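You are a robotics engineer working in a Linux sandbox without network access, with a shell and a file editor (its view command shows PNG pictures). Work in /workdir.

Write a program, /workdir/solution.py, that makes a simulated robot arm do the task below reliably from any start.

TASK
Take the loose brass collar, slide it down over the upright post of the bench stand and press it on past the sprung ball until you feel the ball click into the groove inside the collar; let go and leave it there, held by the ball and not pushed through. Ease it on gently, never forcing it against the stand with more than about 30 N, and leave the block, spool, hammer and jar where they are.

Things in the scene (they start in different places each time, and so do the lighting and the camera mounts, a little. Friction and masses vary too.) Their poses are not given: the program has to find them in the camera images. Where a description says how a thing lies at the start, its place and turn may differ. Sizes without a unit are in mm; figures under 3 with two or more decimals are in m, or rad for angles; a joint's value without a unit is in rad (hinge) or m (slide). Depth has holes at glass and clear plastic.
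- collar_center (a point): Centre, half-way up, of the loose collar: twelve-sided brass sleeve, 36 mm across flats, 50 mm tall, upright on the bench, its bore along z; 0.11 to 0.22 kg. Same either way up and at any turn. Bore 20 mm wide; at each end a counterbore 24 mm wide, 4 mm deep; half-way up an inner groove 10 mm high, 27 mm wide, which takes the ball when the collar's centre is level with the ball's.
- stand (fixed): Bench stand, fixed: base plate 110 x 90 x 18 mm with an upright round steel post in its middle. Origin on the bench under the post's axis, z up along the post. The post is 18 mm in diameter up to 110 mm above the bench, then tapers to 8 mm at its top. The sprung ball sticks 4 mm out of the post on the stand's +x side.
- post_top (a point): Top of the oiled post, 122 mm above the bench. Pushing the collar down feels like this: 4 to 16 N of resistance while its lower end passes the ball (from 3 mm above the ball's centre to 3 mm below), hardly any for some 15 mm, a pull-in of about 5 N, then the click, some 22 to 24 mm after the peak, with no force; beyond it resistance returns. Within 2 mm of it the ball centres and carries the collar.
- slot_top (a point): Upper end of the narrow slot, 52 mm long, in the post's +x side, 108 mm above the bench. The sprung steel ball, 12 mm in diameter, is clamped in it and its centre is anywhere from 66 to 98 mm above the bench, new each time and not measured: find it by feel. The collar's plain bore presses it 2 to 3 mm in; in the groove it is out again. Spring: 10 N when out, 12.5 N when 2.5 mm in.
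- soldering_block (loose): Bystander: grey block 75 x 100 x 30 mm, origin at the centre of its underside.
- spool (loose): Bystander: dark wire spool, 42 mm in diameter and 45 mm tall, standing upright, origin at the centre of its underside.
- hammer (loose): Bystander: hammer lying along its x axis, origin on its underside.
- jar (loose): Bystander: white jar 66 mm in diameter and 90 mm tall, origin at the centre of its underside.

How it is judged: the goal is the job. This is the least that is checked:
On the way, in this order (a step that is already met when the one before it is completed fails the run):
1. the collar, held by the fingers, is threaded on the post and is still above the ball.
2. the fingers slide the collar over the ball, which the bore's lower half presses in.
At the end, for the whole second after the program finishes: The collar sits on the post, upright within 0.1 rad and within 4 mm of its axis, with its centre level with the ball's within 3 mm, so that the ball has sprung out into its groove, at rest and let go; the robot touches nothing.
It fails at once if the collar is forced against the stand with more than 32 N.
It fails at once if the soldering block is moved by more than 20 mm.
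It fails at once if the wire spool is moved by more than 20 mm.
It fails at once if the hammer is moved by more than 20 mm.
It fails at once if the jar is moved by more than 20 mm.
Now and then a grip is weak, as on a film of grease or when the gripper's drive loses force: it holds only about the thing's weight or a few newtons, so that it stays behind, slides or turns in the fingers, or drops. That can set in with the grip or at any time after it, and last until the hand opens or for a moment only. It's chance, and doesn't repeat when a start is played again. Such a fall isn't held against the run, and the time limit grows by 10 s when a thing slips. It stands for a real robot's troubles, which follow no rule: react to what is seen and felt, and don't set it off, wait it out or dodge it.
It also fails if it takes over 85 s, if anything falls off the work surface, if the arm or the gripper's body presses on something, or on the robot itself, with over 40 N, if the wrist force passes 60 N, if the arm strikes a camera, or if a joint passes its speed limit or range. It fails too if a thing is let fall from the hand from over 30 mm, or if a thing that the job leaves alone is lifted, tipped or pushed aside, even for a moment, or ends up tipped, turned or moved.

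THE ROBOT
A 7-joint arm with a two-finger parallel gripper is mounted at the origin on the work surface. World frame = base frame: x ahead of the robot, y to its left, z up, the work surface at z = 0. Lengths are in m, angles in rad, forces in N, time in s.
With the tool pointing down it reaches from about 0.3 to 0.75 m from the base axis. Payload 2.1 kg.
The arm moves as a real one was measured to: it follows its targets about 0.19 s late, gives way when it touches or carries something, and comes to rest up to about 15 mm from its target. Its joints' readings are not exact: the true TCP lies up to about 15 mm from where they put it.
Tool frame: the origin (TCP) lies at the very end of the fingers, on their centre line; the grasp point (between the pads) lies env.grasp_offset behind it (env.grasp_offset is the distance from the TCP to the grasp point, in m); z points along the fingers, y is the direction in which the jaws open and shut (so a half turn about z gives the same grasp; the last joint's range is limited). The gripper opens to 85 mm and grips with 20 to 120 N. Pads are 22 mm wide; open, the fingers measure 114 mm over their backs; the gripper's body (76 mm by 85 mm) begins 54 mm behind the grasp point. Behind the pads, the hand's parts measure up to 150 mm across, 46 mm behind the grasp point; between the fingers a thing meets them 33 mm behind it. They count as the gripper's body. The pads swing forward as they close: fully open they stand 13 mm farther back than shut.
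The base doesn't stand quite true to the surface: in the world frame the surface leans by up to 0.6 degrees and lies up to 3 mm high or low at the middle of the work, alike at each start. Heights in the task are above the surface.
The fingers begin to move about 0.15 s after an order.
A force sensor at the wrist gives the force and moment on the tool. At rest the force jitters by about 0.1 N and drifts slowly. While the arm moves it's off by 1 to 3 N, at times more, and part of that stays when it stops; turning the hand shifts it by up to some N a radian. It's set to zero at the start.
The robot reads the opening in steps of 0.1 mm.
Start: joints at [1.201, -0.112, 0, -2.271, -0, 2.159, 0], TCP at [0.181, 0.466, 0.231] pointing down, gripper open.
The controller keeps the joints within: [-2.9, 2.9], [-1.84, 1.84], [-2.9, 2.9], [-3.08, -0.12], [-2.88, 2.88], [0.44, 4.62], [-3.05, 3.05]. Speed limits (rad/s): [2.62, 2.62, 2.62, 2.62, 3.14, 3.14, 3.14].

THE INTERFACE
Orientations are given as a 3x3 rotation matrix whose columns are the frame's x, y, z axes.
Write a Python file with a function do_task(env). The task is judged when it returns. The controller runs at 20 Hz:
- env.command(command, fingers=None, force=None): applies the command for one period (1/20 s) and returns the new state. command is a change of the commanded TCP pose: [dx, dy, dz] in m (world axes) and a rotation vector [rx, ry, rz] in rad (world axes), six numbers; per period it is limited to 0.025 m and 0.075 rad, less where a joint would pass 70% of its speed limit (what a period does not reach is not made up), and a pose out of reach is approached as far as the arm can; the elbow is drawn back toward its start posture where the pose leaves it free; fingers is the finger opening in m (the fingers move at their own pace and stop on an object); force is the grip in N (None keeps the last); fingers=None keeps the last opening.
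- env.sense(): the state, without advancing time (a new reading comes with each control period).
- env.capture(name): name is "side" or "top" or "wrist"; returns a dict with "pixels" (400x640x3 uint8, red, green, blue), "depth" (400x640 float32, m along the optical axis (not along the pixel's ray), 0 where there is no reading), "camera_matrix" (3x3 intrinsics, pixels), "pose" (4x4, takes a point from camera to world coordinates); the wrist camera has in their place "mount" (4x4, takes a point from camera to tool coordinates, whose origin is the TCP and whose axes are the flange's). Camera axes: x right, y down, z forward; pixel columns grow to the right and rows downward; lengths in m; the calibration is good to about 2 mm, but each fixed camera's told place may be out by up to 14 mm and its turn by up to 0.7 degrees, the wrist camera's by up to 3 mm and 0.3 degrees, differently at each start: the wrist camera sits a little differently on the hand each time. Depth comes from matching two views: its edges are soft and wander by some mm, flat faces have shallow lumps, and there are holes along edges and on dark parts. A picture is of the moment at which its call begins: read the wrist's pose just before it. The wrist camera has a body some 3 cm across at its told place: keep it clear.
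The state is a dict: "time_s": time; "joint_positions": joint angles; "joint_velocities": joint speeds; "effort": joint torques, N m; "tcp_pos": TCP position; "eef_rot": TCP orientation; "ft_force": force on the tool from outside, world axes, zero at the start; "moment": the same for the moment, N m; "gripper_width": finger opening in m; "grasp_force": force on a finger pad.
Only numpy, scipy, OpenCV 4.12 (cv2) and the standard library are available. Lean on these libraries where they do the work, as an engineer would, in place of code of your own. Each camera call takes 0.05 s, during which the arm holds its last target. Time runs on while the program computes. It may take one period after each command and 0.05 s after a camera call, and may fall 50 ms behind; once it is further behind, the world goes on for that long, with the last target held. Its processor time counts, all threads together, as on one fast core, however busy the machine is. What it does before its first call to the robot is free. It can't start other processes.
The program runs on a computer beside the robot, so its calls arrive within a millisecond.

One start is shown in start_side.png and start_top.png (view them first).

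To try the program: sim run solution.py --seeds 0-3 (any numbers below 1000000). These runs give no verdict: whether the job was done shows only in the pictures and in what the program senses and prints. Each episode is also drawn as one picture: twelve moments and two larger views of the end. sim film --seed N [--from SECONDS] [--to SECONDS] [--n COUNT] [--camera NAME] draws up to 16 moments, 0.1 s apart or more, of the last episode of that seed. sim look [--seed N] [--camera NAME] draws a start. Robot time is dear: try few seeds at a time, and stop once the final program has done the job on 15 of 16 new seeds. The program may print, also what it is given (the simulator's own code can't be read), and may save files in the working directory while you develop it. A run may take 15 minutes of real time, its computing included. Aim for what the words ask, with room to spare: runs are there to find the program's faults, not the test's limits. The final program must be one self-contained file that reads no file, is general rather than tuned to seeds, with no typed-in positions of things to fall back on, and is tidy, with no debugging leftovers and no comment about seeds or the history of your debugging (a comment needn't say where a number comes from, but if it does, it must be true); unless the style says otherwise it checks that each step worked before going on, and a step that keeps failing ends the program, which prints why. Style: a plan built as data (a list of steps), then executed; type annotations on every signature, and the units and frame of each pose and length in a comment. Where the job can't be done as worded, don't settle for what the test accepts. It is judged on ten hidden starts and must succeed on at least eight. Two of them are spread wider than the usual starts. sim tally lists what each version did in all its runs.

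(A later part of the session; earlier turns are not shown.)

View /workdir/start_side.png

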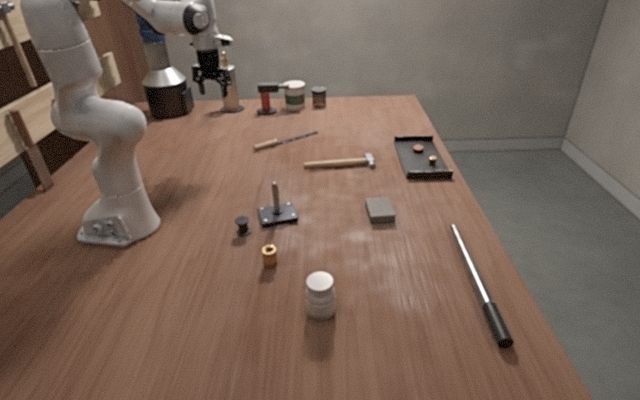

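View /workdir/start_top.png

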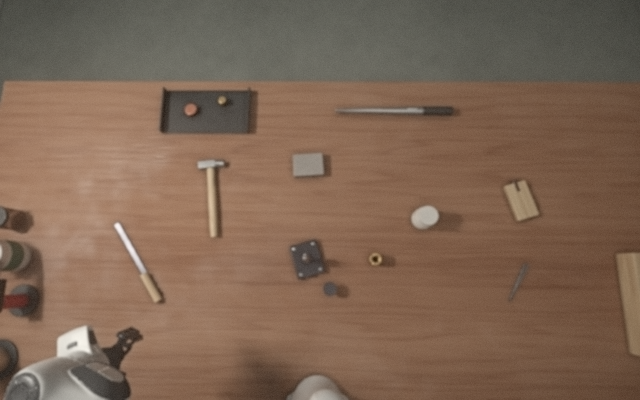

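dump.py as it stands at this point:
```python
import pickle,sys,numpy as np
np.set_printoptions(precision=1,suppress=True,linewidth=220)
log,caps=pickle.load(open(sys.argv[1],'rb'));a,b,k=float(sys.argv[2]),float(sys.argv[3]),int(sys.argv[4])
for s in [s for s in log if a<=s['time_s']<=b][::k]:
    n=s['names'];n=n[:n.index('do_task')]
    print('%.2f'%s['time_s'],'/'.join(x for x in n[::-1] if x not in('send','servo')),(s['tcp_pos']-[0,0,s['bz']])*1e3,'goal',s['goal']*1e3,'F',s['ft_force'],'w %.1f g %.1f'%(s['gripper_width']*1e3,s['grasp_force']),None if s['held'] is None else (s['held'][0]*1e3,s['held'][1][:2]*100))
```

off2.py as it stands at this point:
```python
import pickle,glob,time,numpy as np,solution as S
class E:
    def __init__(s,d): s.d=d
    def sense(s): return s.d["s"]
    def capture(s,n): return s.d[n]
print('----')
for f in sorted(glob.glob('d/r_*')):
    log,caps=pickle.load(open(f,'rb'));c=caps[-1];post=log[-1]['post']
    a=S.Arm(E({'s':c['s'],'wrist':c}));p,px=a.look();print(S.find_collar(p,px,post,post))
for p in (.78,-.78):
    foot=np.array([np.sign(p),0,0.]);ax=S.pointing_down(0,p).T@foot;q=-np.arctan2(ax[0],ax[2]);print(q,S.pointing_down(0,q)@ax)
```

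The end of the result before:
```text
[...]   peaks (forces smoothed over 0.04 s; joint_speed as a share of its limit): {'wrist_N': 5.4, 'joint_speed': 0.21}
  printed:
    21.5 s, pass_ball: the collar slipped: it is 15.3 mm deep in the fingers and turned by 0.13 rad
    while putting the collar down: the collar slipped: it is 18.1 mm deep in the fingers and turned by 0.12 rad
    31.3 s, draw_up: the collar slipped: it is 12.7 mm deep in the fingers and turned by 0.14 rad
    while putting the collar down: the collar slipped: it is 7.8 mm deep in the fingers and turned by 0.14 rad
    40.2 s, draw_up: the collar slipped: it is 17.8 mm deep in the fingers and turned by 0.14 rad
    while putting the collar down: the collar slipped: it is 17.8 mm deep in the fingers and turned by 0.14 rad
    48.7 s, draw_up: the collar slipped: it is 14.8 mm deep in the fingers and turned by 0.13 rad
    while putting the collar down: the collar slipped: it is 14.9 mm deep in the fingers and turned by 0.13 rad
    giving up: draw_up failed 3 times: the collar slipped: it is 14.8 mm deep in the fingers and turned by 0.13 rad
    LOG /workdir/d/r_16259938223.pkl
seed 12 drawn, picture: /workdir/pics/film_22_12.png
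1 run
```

```bash
cd /workdir; python3 - <<'E'
import pickle,glob,cv2,numpy as np,solution as S
from scipy.spatial.transform import Rotation as Ro
np.set_printoptions(precision=3,suppress=True,linewidth=220)
log,caps=pickle.load(open('d/r_16259938223.pkl','rb'))
ims=[]
for c in caps[1:]:
    t=c['s']['time_s'];s=[s for s in log if s['time_s']>t][0]
    print('%.1f'%t,s['names'][2:5],(s['level']@s['eef_rot'])[:,2],Ro.from_matrix(s['level']).as_rotvec(),s['brot'],s['held'],s['gripper_width'])
    ims.append(cv2.putText(c['pixels'][150:350,250:450,::-1].copy(),'%.1f'%t,(0,15),0,.6,(255,0,0)))
ims=ims[-24:];cv2.imwrite('m.png',cv2.resize(np.vstack([np.hstack(ims[i:i+6]) for i in range(0,24,6)]),None,fx=1.5,fy=1.5))
log,caps=pickle.load(open('d/r_16053061768.pkl','rb'))
for s in log[::8]:
    if 19<s['time_s']<31: print('%.1f'%s['time_s'],s['names'][3:5],s['tcp_pos'],s['goal'],s['sent'],s['joint_positions'],s['eef_rot'][:,2],s['brot'])
E
```

View /workdir/m.png

View /workdir/pics/film_19_8.png

```text
3.7 ['move', 'grip', 'execute'] [-0.033  0.018 -0.999] [0.015 0.031 0.   ] [-0.008  0.01   0.015] None 0.07
8.9 ['move', 'lift', 'execute'] [ 0.     0.001 -1.   ] [0.015 0.031 0.   ] [-0.005  0.004 -0.005] (array([ 0.001, -0.001,  0.009]), array([-0.015, -0.004,  1.   ])) 0.0337
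9.6 ['move', 'lift', 'execute'] [ 0.002  0.002 -1.   ] [0.015 0.031 0.   ] [-0.008  0.006 -0.005] (array([ 0.001, -0.001,  0.009]), array([ 0.001, -0.004,  1.   ])) 0.0337
11.1 ['move', 'aim', 'execute'] [ 0.001  0.002 -1.   ] [0.015 0.031 0.   ] [-0.013  0.004 -0.006] (array([ 0.001, -0.001,  0.009]), array([-0.004, -0.003,  1.   ])) 0.0337
13.9 ['move', 'aim', 'execute'] [ 0.022  0.014 -1.   ] [0.024 0.015 0.   ] [-0.012 -0.024  0.012] (array([ 0.002, -0.001,  0.01 ]), array([-0.002,  0.001,  1.   ])) 0.033600000000000005
14.0 ['move', 'aim', 'execute'] [ 0.022  0.014 -1.   ] [0.024 0.015 0.   ] [-0.012 -0.024  0.012] (array([ 0.002, -0.001,  0.01 ]), array([-0.002,  0.001,  1.   ])) 0.033600000000000005
17.5 ['thread', 'execute', 'do_task'] [ 0.005  0.001 -1.   ] [0.024 0.015 0.   ] [ 0.013 -0.013  0.004] (array([ 0.002, -0.001,  0.01 ]), array([-0.002, -0.002,  1.   ])) 0.033600000000000005
18.0 ['thread', 'execute', 'do_task'] [-0.006  0.003 -1.   ] [0.024 0.015 0.   ] [ 0.013 -0.011  0.006] (array([ 0.002, -0.001,  0.01 ]), array([0.001, 0.001, 1.   ])) 0.033600000000000005
18.3 ['thread', 'execute', 'do_task'] [-0.007  0.003 -1.   ] [0.024 0.015 0.   ] [ 0.012 -0.015  0.006] (array([ 0.002, -0.001,  0.01 ]), array([-0.002,  0.002,  1.   ])) 0.033600000000000005
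18.5 ['thread', 'execute', 'do_task'] [-0.004  0.002 -1.   ] [0.024 0.015 0.   ] [ 0.011 -0.018  0.006] (array([ 0.002, -0.001,  0.01 ]), array([0.   , 0.003, 1.   ])) 0.033600000000000005
18.8 ['thread', 'execute', 'do_task'] [-0.001  0.002 -1.   ] [0.024 0.015 0.   ] [ 0.01  -0.02   0.006] (array([ 0.002, -0.001,  0.01 ]), array([-0.001, -0.003,  1.   ])) 0.033600000000000005
19.0 ['thread', 'execute', 'do_task'] [ 0.001  0.001 -1.   ] [0.024 0.015 0.   ] [ 0.01  -0.021  0.006] (array([ 0.002, -0.001,  0.01 ]), array([-0.002,  0.001,  1.   ])) 0.033600000000000005
19.3 ['thread', 'execute', 'do_task'] [ 0.002  0.001 -1.   ] [0.024 0.015 0.   ] [ 0.009 -0.022  0.006] (array([ 0.002, -0.001,  0.01 ]), array([0.002, 0.001, 1.   ])) 0.033600000000000005
19.5 ['pass_ball', 'execute', 'do_task'] [ 0.002  0.001 -1.   ] [0.024 0.015 0.   ] [ 0.009 -0.022  0.005] (array([ 0.002, -0.001,  0.01 ]), array([-0.003,  0.003,  1.   ])) 0.033600000000000005
19.8 ['pass_ball', 'execute', 'do_task'] [ 0.002  0.001 -1.   ] [0.024 0.015 0.   ] [ 0.009 -0.022  0.005] (array([ 0.002, -0.001,  0.01 ]), array([-0.006,  0.01 ,  1.   ])) 0.033600000000000005
20.1 ['pass_ball', 'execute', 'do_task'] [ 0.002  0.001 -1.   ] [0.024 0.015 0.   ] [ 0.009 -0.022  0.005] (array([ 0.002, -0.001,  0.01 ]), array([-0.003,  0.   ,  1.   ])) 0.033600000000000005
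20.3 ['pass_ball', 'execute', 'do_task'] [ 0.002  0.001 -1.   ] [0.024 0.015 0.   ] [ 0.008 -0.022  0.004] (array([ 0.002, -0.001,  0.01 ]), array([ 0.002, -0.002,  1.   ])) 0.033600000000000005
20.6 ['pass_ball', 'execute', 'do_task'] [ 0.002  0.001 -1.   ] [0.024 0.015 0.   ] [ 0.008 -0.022  0.003] (array([ 0.002, -0.001,  0.01 ]), array([-0.001,  0.002,  1.   ])) 0.033600000000000005
20.9 ['pass_ball', 'execute', 'do_task'] [ 0.002  0.001 -1.   ] [0.024 0.015 0.   ] [ 0.008 -0.022  0.003] (array([ 0.002, -0.001,  0.01 ]), array([-0.003,  0.002,  1.   ])) 0.033600000000000005
21.4 ['recover', 'execute', 'do_task'] [ 0.008 -0.    -1.   ] [0.024 0.015 0.   ] [ 0.008 -0.022  0.001] (array([-0.002, -0.001,  0.009]), array([0.126, 0.015, 0.992])) 0.037200000000000004
23.6 ['set_fingers', 'open_and_rise', 'recover'] [ 0.008 -0.001 -1.   ] [0.024 0.015 0.   ] [ 0.012 -0.003 -0.001] (array([-0.003, -0.002,  0.007]), array([0.116, 0.007, 0.993])) 0.037200000000000004
26.1 ['move', 'grip', 'execute'] [-0. -0. -1.] [0.022 0.015 0.   ] [ 0.014  0.005 -0.024] None 0.07
30.6 ['draw_up', 'execute', 'do_task'] [-0.001  0.003 -1.   ] [0.022 0.015 0.   ] [-0.006  0.013 -0.004] (array([ 0.002, -0.001,  0.009]), array([0.14 , 0.015, 0.99 ])) 0.0357
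31.3 ['<genexpr>', 'recover', 'execute'] [-0.003  0.003 -1.   ] [0.022 0.015 0.   ] [-0.01   0.008 -0.005] (array([ 0.004, -0.001,  0.012]), array([0.135, 0.01 , 0.991])) 0.0358
31.5 ['set_fingers', 'open_and_rise', 'recover'] [-0.001  0.002 -1.   ] [0.022 0.015 0.   ] [-0.01   0.008 -0.005] (array([ 0.004, -0.001,  0.017]), array([0.135, 0.004, 0.991])) 0.0357
34.0 ['move', 'grip', 'execute'] [-0.007 -0.    -1.   ] [0.022 0.015 0.   ] [-0.002  0.011 -0.021] None 0.07
39.2 ['draw_up', 'execute', 'do_task'] [-0.002  0.    -1.   ] [0.022 0.015 0.   ] [-0.009  0.018 -0.008] (array([ 0.001, -0.001,  0.007]), array([0.135, 0.003, 0.991])) 0.0339
40.1 ['recover', 'execute', 'do_task'] [-0.008  0.001 -1.   ] [0.022 0.015 0.   ] [-0.01   0.013 -0.007] (array([ 0.002, -0.001,  0.007]), array([ 0.141, -0.   ,  0.99 ])) 0.0339
41.7 ['set_fingers', 'open_and_rise', 'recover'] [-0.017  0.004 -1.   ] [0.022 0.015 0.   ] [-0.011  0.005 -0.006] (array([ 0.002, -0.001,  0.007]), array([0.139, 0.004, 0.99 ])) 0.0339
44.2 ['move', 'grip', 'execute'] [-0.017 -0.002 -1.   ] [0.022 0.014 0.   ] [-0.001 -0.002 -0.023] None 0.07
47.9 ['draw_up', 'execute', 'do_task'] [ 0.007 -0.001 -1.   ] [0.022 0.014 0.   ] [ 0.007 -0.022 -0.011] (array([ 0.002, -0.001,  0.01 ]), array([0.133, 0.011, 0.991])) 0.0337
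48.7 ['recover', 'execute', 'do_task'] [ 0.013 -0.003 -1.   ] [0.022 0.014 0.   ] [ 0.009 -0.014 -0.015] (array([ 0.002, -0.001,  0.01 ]), array([0.125, 0.01 , 0.992])) 0.0337
50.5 ['set_fingers', 'open_and_rise', 'recover'] [ 0.011 -0.002 -1.   ] [0.022 0.014 0.   ] [ 0.011 -0.007 -0.014] (array([ 0.002, -0.001,  0.01 ]), array([0.134, 0.005, 0.991])) 0.0337
19.3 ['locate_collar', 'execute'] [0.208 0.45  0.23 ] [0.242 0.441 0.225] [0.237 0.436 0.228] [ 0.867 -0.116  0.275 -2.271  0.011  2.146 -0.011] [ 0.015 -0.021 -1.   ] [-0.     0.014  0.007]
19.7 ['locate_collar', 'execute'] [0.283 0.408 0.224] [0.335 0.383 0.217] [0.334 0.379 0.219] [ 0.82  -0.101  0.145 -2.272  0.007  2.152 -0.011] [-0.005 -0.021 -1.   ] [ 0.     0.008 -0.003]
20.1 ['locate_collar', 'execute'] [0.387 0.325 0.212] [0.434 0.28  0.207] [0.437 0.275 0.208] [ 0.701 -0.067  0.004 -2.271 -0.017  2.194  0.005] [ 0.001 -0.017 -1.   ] [-0.    -0.    -0.013]
20.5 ['locate_collar', 'execute'] [0.477 0.199 0.201] [0.506 0.14  0.196] [0.512 0.135 0.197] [ 0.541 -0.026 -0.139 -2.256 -0.025  2.234  0.015] [ 0.009 -0.013 -1.   ] [-0.002 -0.007 -0.024]
20.9 ['locate_collar', 'execute'] [0.527 0.051 0.19 ] [ 0.532 -0.002  0.186] [ 0.541 -0.01   0.187] [ 0.365  0.017 -0.26  -2.239 -0.025  2.271  0.019] [ 0.018 -0.021 -1.   ] [-0.005 -0.011 -0.034]
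21.3 ['locate_collar', 'execute'] [ 0.532 -0.079  0.181] [ 0.526 -0.112  0.179] [ 0.534 -0.12   0.179] [ 0.199  0.049 -0.337 -2.227 -0.021  2.296  0.019] [ 0.018 -0.034 -0.999] [ 0.    -0.011 -0.038]
21.7 ['locate_collar', 'execute'] [ 0.518 -0.156  0.176] [ 0.515 -0.167  0.175] [ 0.522 -0.172  0.175] [ 0.071  0.068 -0.358 -2.221  0.004  2.308  0.019] [ 0.017 -0.026 -1.   ] [ 0.007 -0.013 -0.032]
22.1 ['locate_collar', 'execute'] [ 0.512 -0.176  0.174] [ 0.513 -0.171  0.175] [ 0.521 -0.172  0.175] [ 0.015  0.072 -0.343 -2.22   0.01   2.311  0.017] [ 0.017 -0.023 -1.   ] [ 0.011 -0.016 -0.012]
22.6 ['stand_up', 'execute'] [ 0.517 -0.169  0.174] [ 0.514 -0.171  0.175] [ 0.522 -0.171  0.176] [-0.023  0.072 -0.291 -2.221  0.01   2.321  0.005] [ 0.027 -0.022 -0.999] [ 0.012 -0.017  0.004]
23.0 ['stand_up', 'execute'] [ 0.539 -0.176  0.168] [ 0.518 -0.174  0.175] [ 0.522 -0.173  0.176] [-0.053  0.005 -0.267 -2.448  0.166  2.786 -0.241] [ 0.331 -0.05  -0.942] [ 0.012 -0.024  0.008]
23.4 ['stand_up', 'execute'] [ 0.526 -0.17   0.171] [ 0.52  -0.175  0.175] [ 0.52  -0.175  0.178] [ 0.164 -0.049 -0.382 -2.573  1.004  3.062 -1.059] [ 0.544 -0.036 -0.838] [ 0.006 -0.036  0.012]
23.8 ['stand_up', 'execute'] [ 0.522 -0.172  0.172] [ 0.52  -0.175  0.175] [ 0.517 -0.18   0.182] [ 0.205 -0.053 -0.409 -2.556  1.287  3.074 -1.361] [ 0.581 -0.036 -0.813] [-0.004 -0.06   0.018]
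24.2 ['stand_up', 'execute'] [ 0.519 -0.177  0.175] [ 0.52  -0.175  0.175] [ 0.515 -0.181  0.183] [ 0.189 -0.061 -0.401 -2.546  1.416  3.074 -1.504] [ 0.601 -0.042 -0.798] [-0.013 -0.083  0.022]
24.6 ['stand_up', 'execute'] [ 0.519 -0.174  0.177] [ 0.52  -0.175  0.175] [ 0.517 -0.179  0.181] [ 0.15  -0.061 -0.355 -2.53   1.591  3.074 -1.678] [ 0.624 -0.043 -0.78 ] [-0.022 -0.107  0.027]
25.0 ['stand_up', 'execute'] [ 0.518 -0.175  0.178] [ 0.52  -0.175  0.175] [ 0.519 -0.181  0.177] [ 0.097 -0.06  -0.304 -2.515  1.728  3.074 -1.821] [ 0.642 -0.052 -0.765] [-0.028 -0.113  0.028]
25.4 ['stand_up', 'execute'] [ 0.52  -0.175  0.175] [ 0.52  -0.175  0.175] [ 0.52  -0.18   0.174] [ 0.051 -0.043 -0.256 -2.502  1.774  3.074 -1.865] [ 0.641 -0.057 -0.765] [-0.03  -0.113  0.028]
25.8 ['stand_up', 'execute'] [ 0.521 -0.175  0.173] [ 0.52  -0.175  0.175] [ 0.52  -0.18   0.175] [ 0.013 -0.035 -0.217 -2.496  1.784  3.074 -1.874] [ 0.64  -0.059 -0.766] [-0.03  -0.113  0.028]
26.2 ['open_and_rise', 'recover'] [ 0.521 -0.175  0.173] [ 0.52  -0.175  0.175] [ 0.52  -0.18   0.175] [-0.021 -0.035 -0.183 -2.496  1.784  3.074 -1.874] [ 0.64  -0.06  -0.766] [-0.03  -0.113  0.028]
26.6 ['open_and_rise', 'recover'] [ 0.526 -0.178  0.177] [ 0.521 -0.175  0.175] [ 0.519 -0.179  0.175] [-0.04  -0.034 -0.163 -2.502  1.619  3.074 -1.704] [ 0.627 -0.056 -0.777] [-0.03  -0.113  0.027]
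27.0 ['locate_collar', 'execute'] [ 0.523 -0.177  0.173] [ 0.519 -0.174  0.175] [ 0.513 -0.177  0.174] [-0.061 -0.034 -0.143 -2.52   1.522  3.074 -1.603] [ 0.608 -0.053 -0.792] [-0.033 -0.113  0.025]
27.4 ['locate_collar', 'execute'] [ 0.531 -0.178  0.174] [ 0.514 -0.171  0.175] [ 0.506 -0.171  0.175] [-0.185 -0.04  -0.08  -2.568  0.672  3.021 -0.774] [ 0.498 -0.055 -0.865] [-0.032 -0.104  0.019]
27.8 ['locate_collar', 'execute'] [ 0.523 -0.173  0.177] [ 0.513 -0.171  0.175] [ 0.499 -0.17   0.175] [-0.313 -0.058 -0.013 -2.5    0.214  2.779 -0.297] [ 0.343 -0.036 -0.939] [-0.03  -0.084  0.013]
28.2 ['locate_collar', 'execute'] [ 0.516 -0.172  0.173] [ 0.513 -0.171  0.175] [ 0.493 -0.168  0.174] [-0.318 -0.058 -0.013 -2.499  0.185  2.749 -0.26 ] [ 0.315 -0.033 -0.949] [-0.028 -0.06   0.006]
28.6 ['locate_collar', 'execute'] [ 0.511 -0.17   0.174] [ 0.513 -0.171  0.175] [ 0.492 -0.168  0.176] [-0.32  -0.069 -0.012 -2.496  0.155  2.715 -0.226] [ 0.292 -0.032 -0.956] [-0.026 -0.035 -0.002]
29.0 ['locate_collar', 'execute'] [ 0.511 -0.17   0.178] [ 0.513 -0.171  0.175] [ 0.495 -0.17   0.175] [-0.322 -0.069 -0.011 -2.475  0.13   2.674 -0.196] [ 0.272 -0.032 -0.962] [-0.024 -0.011 -0.009]
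29.4 ['locate_collar', 'execute'] [ 0.512 -0.17   0.178] [ 0.513 -0.171  0.175] [ 0.498 -0.171  0.17 ] [-0.322 -0.06  -0.011 -2.456  0.109  2.644 -0.169] [ 0.252 -0.032 -0.967] [-0.022  0.014 -0.015]
29.8 ['locate_collar', 'execute'] [ 0.514 -0.171  0.173] [ 0.513 -0.171  0.175] [ 0.499 -0.171  0.169] [-0.322 -0.034 -0.01  -2.428  0.09   2.619 -0.145] [ 0.227 -0.031 -0.973] [-0.02   0.038 -0.022]
30.2 ['open_and_rise', 'survey'] [ 0.514 -0.171  0.175] [ 0.513 -0.171  0.175] [ 0.498 -0.171  0.17 ] [-0.322 -0.028 -0.01  -2.406  0.074  2.583 -0.123] [ 0.206 -0.03  -0.978] [-0.019  0.051 -0.026]
30.6 ['open_and_rise', 'survey'] [ 0.52  -0.172  0.175] [ 0.515 -0.171  0.175] [ 0.498 -0.171  0.17 ] [-0.322 -0.028 -0.01  -2.417  0.106  2.625 -0.162] [ 0.24  -0.027 -0.97 ] [-0.002  0.114 -0.038]
```

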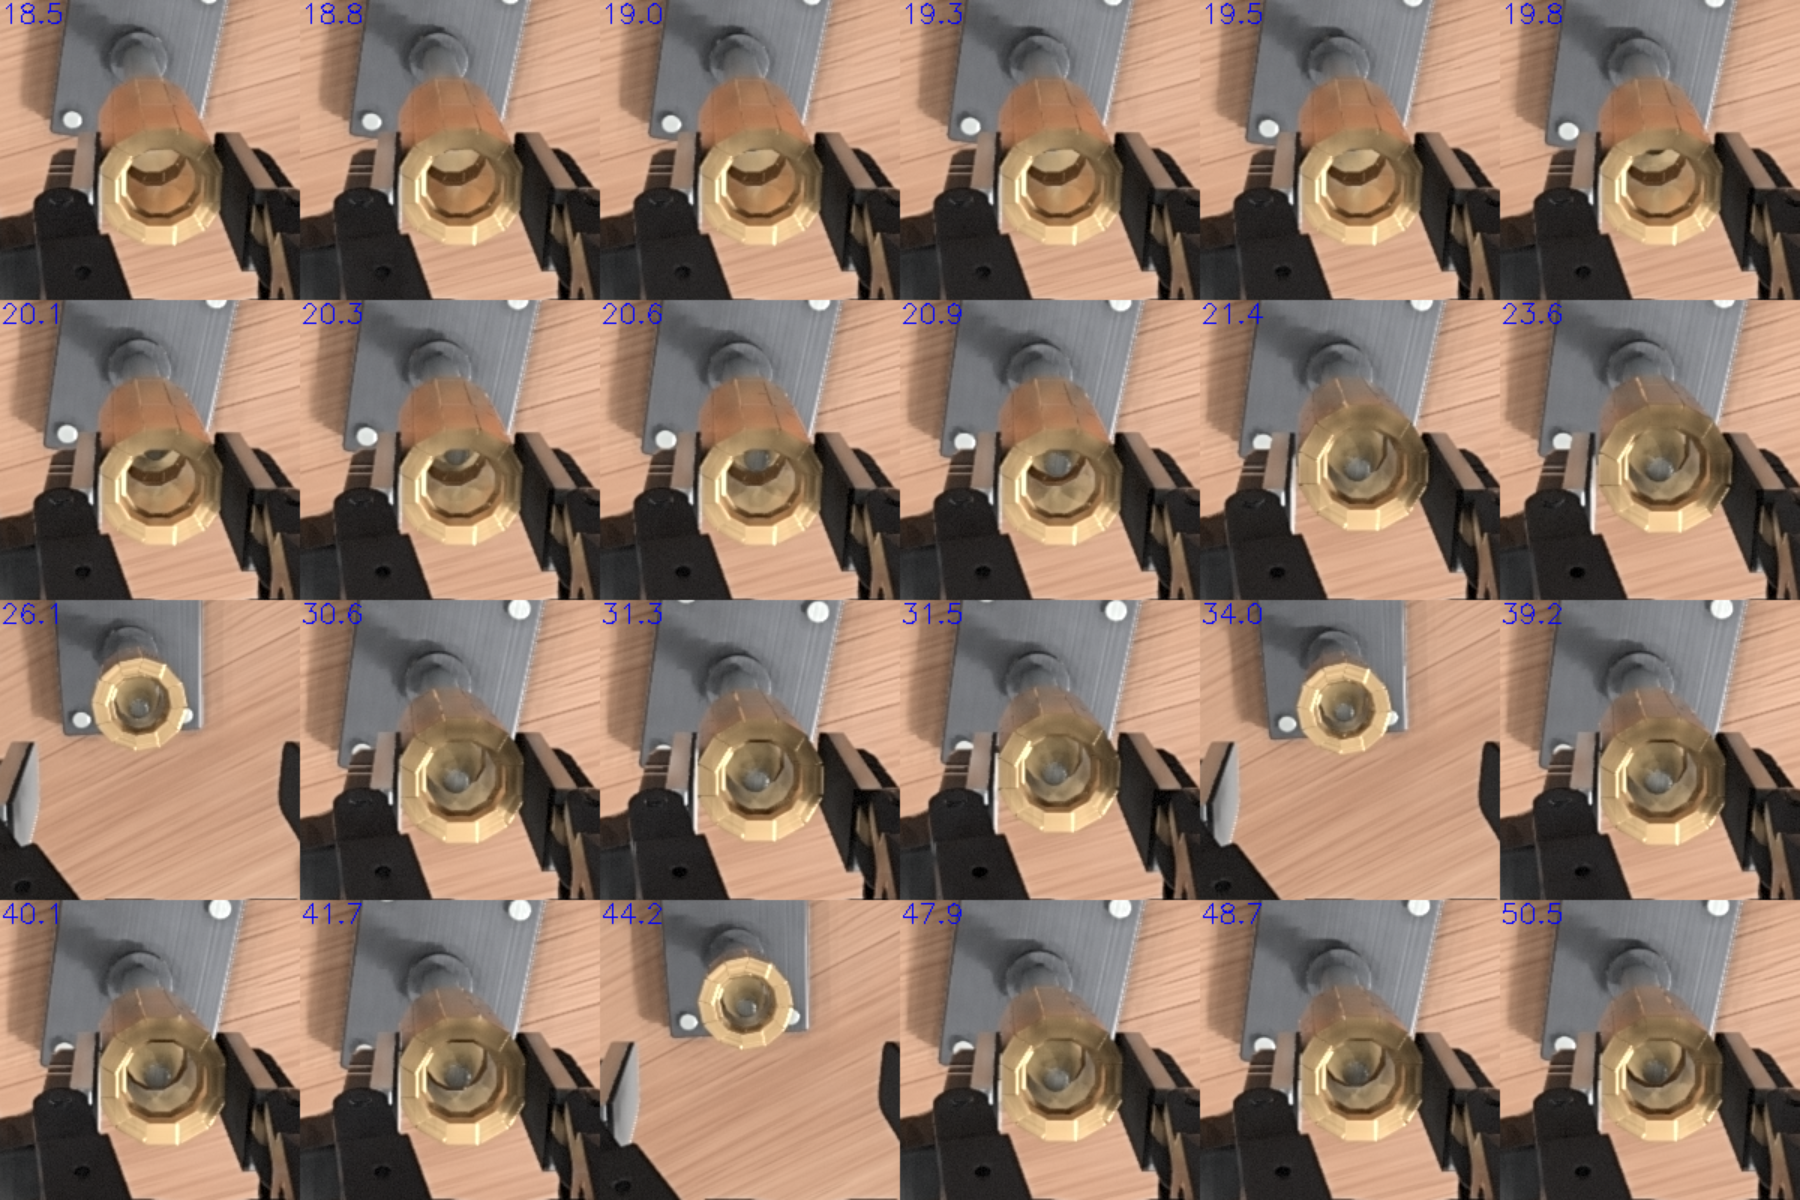

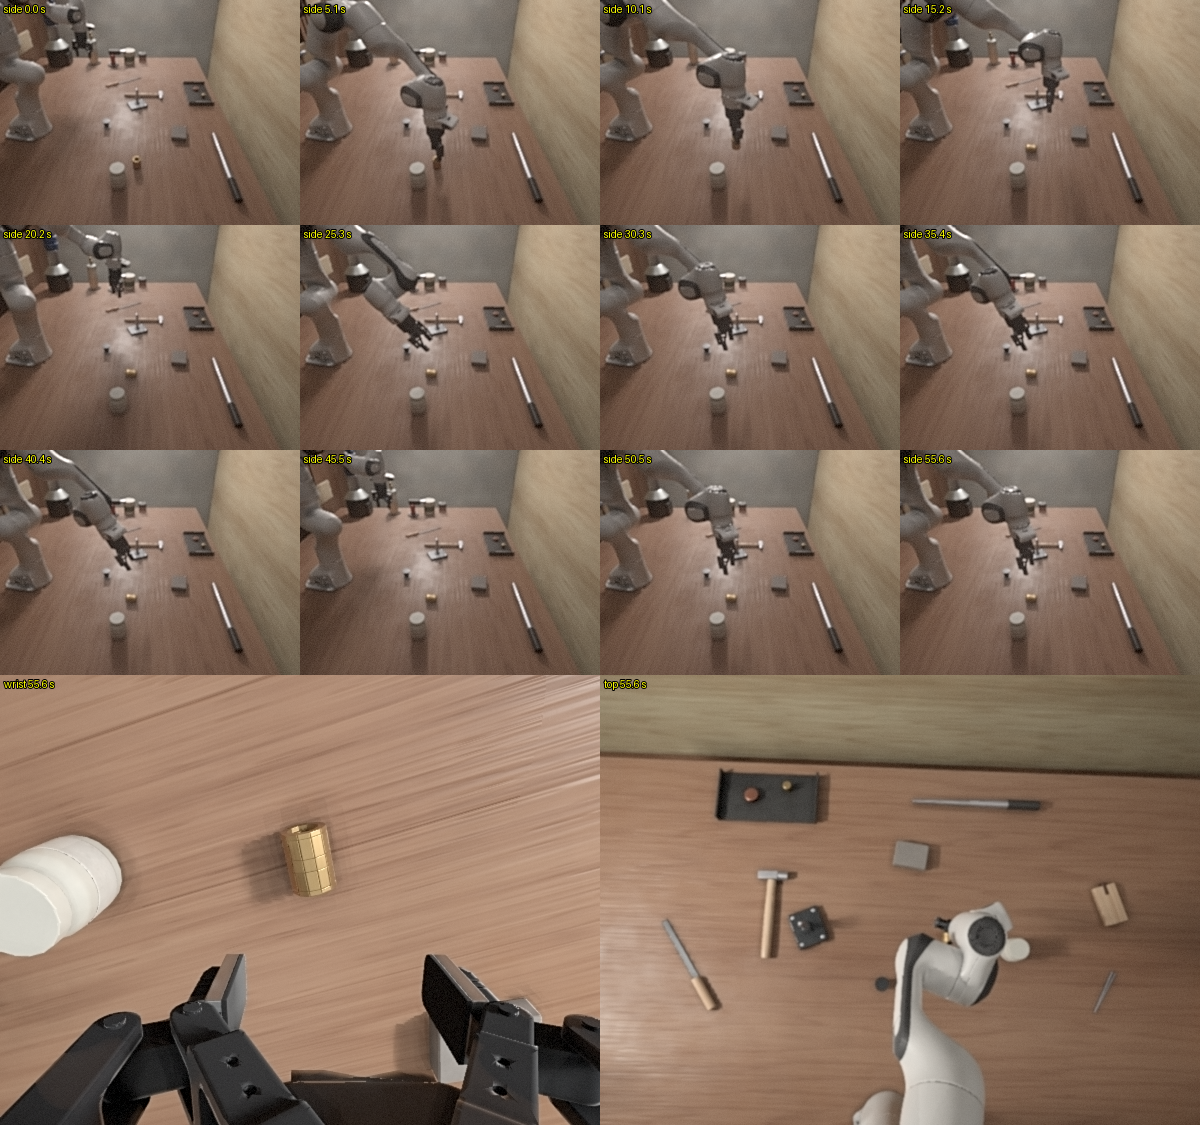

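```bash
cd /workdir; python3 dump.py d/r_16259938223.pkl 29.8 32 2 | sed 's/array//g'; python3 - <<'E'
import pickle,numpy as np,solution as S
from off2 import E
log,caps=pickle.load(open('d/r_16259938223.pkl','rb'))
for c in caps:
    if c['name']=='wrist' and c['s']['gripper_width']>.06:
        a=S.Arm(E({'s':c['s'],'wrist':c}));p,px=a.look();post=log[-1]['post'];k=S.find_collar(p,px,a.pos,post)
        q=p[p[...,2]>.006];print(k,S.fit_collar(q,k),post)
E
```

```text
29.84 execute/grip/move [ 435.5 -132.   114.7] goal [ 434.4 -131.7  114.2] F [-0.2  0.4  0.5] w 70.0 g 0.0 None
29.94 execute/grip/move [ 434.9 -131.8  114.5] goal [ 434.4 -131.7  114.2] F [-0.1  0.2  0.1] w 70.0 g 0.0 None
30.04 execute/grip/hold [ 434.5 -131.7  114.4] goal [ 434.4 -131.7  114.2] F [0.1 0.5 0. ] w 70.0 g 0.0 None
30.14 execute/grip/set_fingers/hold [ 434.3 -131.7  114.3] goal [ 434.4 -131.7  114.2] F [-0.1  0.5  0.1] w 70.0 g 0.0 (([0. , 0. , 8.5]), ([0., 0.]))
30.24 execute/grip/set_fingers/hold [ 434.3 -131.7  114.3] goal [ 434.4 -131.7  114.2] F [-0.1  0.4 -0.3] w 64.2 g 0.0 (([0. , 0. , 8.5]), ([0., 0.]))
30.34 execute/grip/set_fingers/hold [ 434.3 -131.7  114.3] goal [ 434.4 -131.7  114.2] F [-0.1  0.4 -0. ] w 49.5 g 0.0 (([0. , 0. , 8.5]), ([0., 0.]))
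30.44 execute/grip/set_fingers/hold [ 434.3 -131.7  114.3] goal [ 434.4 -131.7  114.2] F [-0.9  0.   4.4] w 34.6 g 41.0 (([0. , 0. , 8.5]), ([0., 0.]))
30.54 execute/grip/set_fingers/hold [ 434.2 -131.9  114.7] goal [ 434.4 -131.7  114.2] F [-0.6  0.3  1.2] w 33.8 g 70.0 (([0. , 0. , 8.5]), ([0., 0.]))
30.64 execute/grip/set_fingers/hold [ 434.2 -131.9  114.7] goal [ 434.4 -131.7  114.2] F [-0.6  0.3  1.1] w 33.8 g 70.0 (([0. , 0. , 8.5]), ([0., 0.]))
30.79 execute/draw_up/unload [ 434.1 -132.   114.6] goal [ 434.4 -131.7  114.2] F [-0.5  0.   0.1] w 35.8 g 6.1 (([ 2.3, -0.8,  8.7]), ([14. ,  1.5]))
30.89 execute/draw_up/slide [ 434.1 -132.   114.6] goal [ 434.1 -132.   117.1] F [-0.4  0.2 -0.1] w 35.8 g 5.6 (([ 2.3, -0.8,  8.7]), ([14. ,  1.5]))
30.99 execute/draw_up/slide [ 434.  -132.   114.6] goal [ 434.1 -132.   119.6] F [-0.2  0.2 -0.4] w 35.8 g 5.5 (([ 2.3, -0.8,  8.7]), ([14. ,  1.5]))
31.09 execute/draw_up/slide [ 433.6 -131.9  115.1] goal [ 434.1 -132.   122.1] F [ 0.1  0.  -0.3] w 35.8 g 5.4 (([ 2.3, -0.8,  8.7]), ([14. ,  1.5]))
31.19 execute/draw_up/slide [ 433.  -131.8  116.4] goal [ 434.1 -132.   124.6] F [ 0.1  0.6 -0.3] w 35.8 g 5.1 (([ 2.3, -0.8,  8.7]), ([14. ,  1.5]))
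31.29 execute/draw_up/slide [ 432.5 -131.7  118.5] goal [ 434.1 -132.   127.1] F [ 0.1  0.7 -0.3] w 35.8 g 4.6 (([ 2.3, -0.8,  8.7]), ([14. ,  1.5]))
31.44 execute/recover/<genexpr>/slide [ 432.1 -131.6  122.4] goal [ 432.3 -131.7  117.8] F [-0.3  0.4  0. ] w 35.7 g 5.3 (([ 3.9, -0.9, 12.1]), ([13.5,  1. ]))
31.59 execute/recover/open_and_rise/set_fingers/hold [ 432.3 -131.7  124. ] goal [ 432.3 -131.7  116.8] F [-0.4  0.5  0.1] w 35.7 g 5.7 (([ 4.3, -1. , 17. ]), ([13.5,  0.4]))
31.69 execute/recover/open_and_rise/set_fingers/hold [ 432.3 -131.7  124. ] goal [ 432.3 -131.7  116.8] F [-0.5  0.4 -0.2] w 35.7 g 5.6 (([ 4.3, -1. , 17. ]), ([13.5,  0.4]))
31.79 execute/recover/open_and_rise/set_fingers/hold [ 432.3 -131.7  124. ] goal [ 432.3 -131.7  116.8] F [-0.3  0.2 -0.1] w 48.9 g 0.0 (([ 4.3, -1. , 17. ]), ([13.5,  0.4]))
31.89 execute/recover/open_and_rise/set_fingers/hold [ 432.3 -131.7  124. ] goal [ 432.3 -131.7  116.8] F [-0.4  0.4  0. ] w 63.6 g 0.0 (([ 4.3, -1. , 17. ]), ([13.5,  0.4]))
31.99 execute/recover/open_and_rise/set_fingers/hold [ 432.3 -131.7  124. ] goal [ 432.3 -131.7  116.8] F [-0.3  0.3  0.1] w 70.0 g 0.0 (([ 4.3, -1. , 17. ]), ([13.5,  0.4]))
----
Collar(centre=array([ 0.42647435, -0.13796168,  0.08166605]), axis=array([0., 0., 1.]))
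Collar(centre=array([ 0.58924653, -0.14726686,  0.08179426]), axis=array([0., 0., 1.]))
Collar(centre=array([0.57036854, 0.09541248, 0.06890822]), axis=array([0., 0., 1.]))
Collar(centre=array([0.54650907, 0.24490561, 0.07951365]), axis=array([0., 0., 1.]))
Collar(centre=array([ 0.44815553, -0.06714648,  0.07313292]), axis=array([0., 0., 1.]))
Collar(centre=array([ 0.47290529, -0.2482712 ,  0.07169204]), axis=array([0., 0., 1.]))
Collar(centre=array([0.55048824, 0.13281797, 0.09164832]), axis=array([0., 0., 1.]))
Traceback (most recent call last):
  File "<stdin>", line 2, in <module>
  File "/workdir/off2.py", line 9, in <module>
    a=S.Arm(E({'s':c['s'],'wrist':c}));p,px=a.look();print(S.find_collar(p,px,post,post))
                                            ~~~~~~^^
  File "/workdir/solution.py", line 407, in look
    local, pixels, pos, rot = self.shoot(1)
                              ~~~~~~~~~~^^^
  File "/workdir/solution.py", line 403, in shoot
    return unproject(shot, shot["mount"], stride), shot["pixels"][::stride, ::stride], pos, rot
                           ~~~~^^^^^^^^^
KeyError: 'mount'
```

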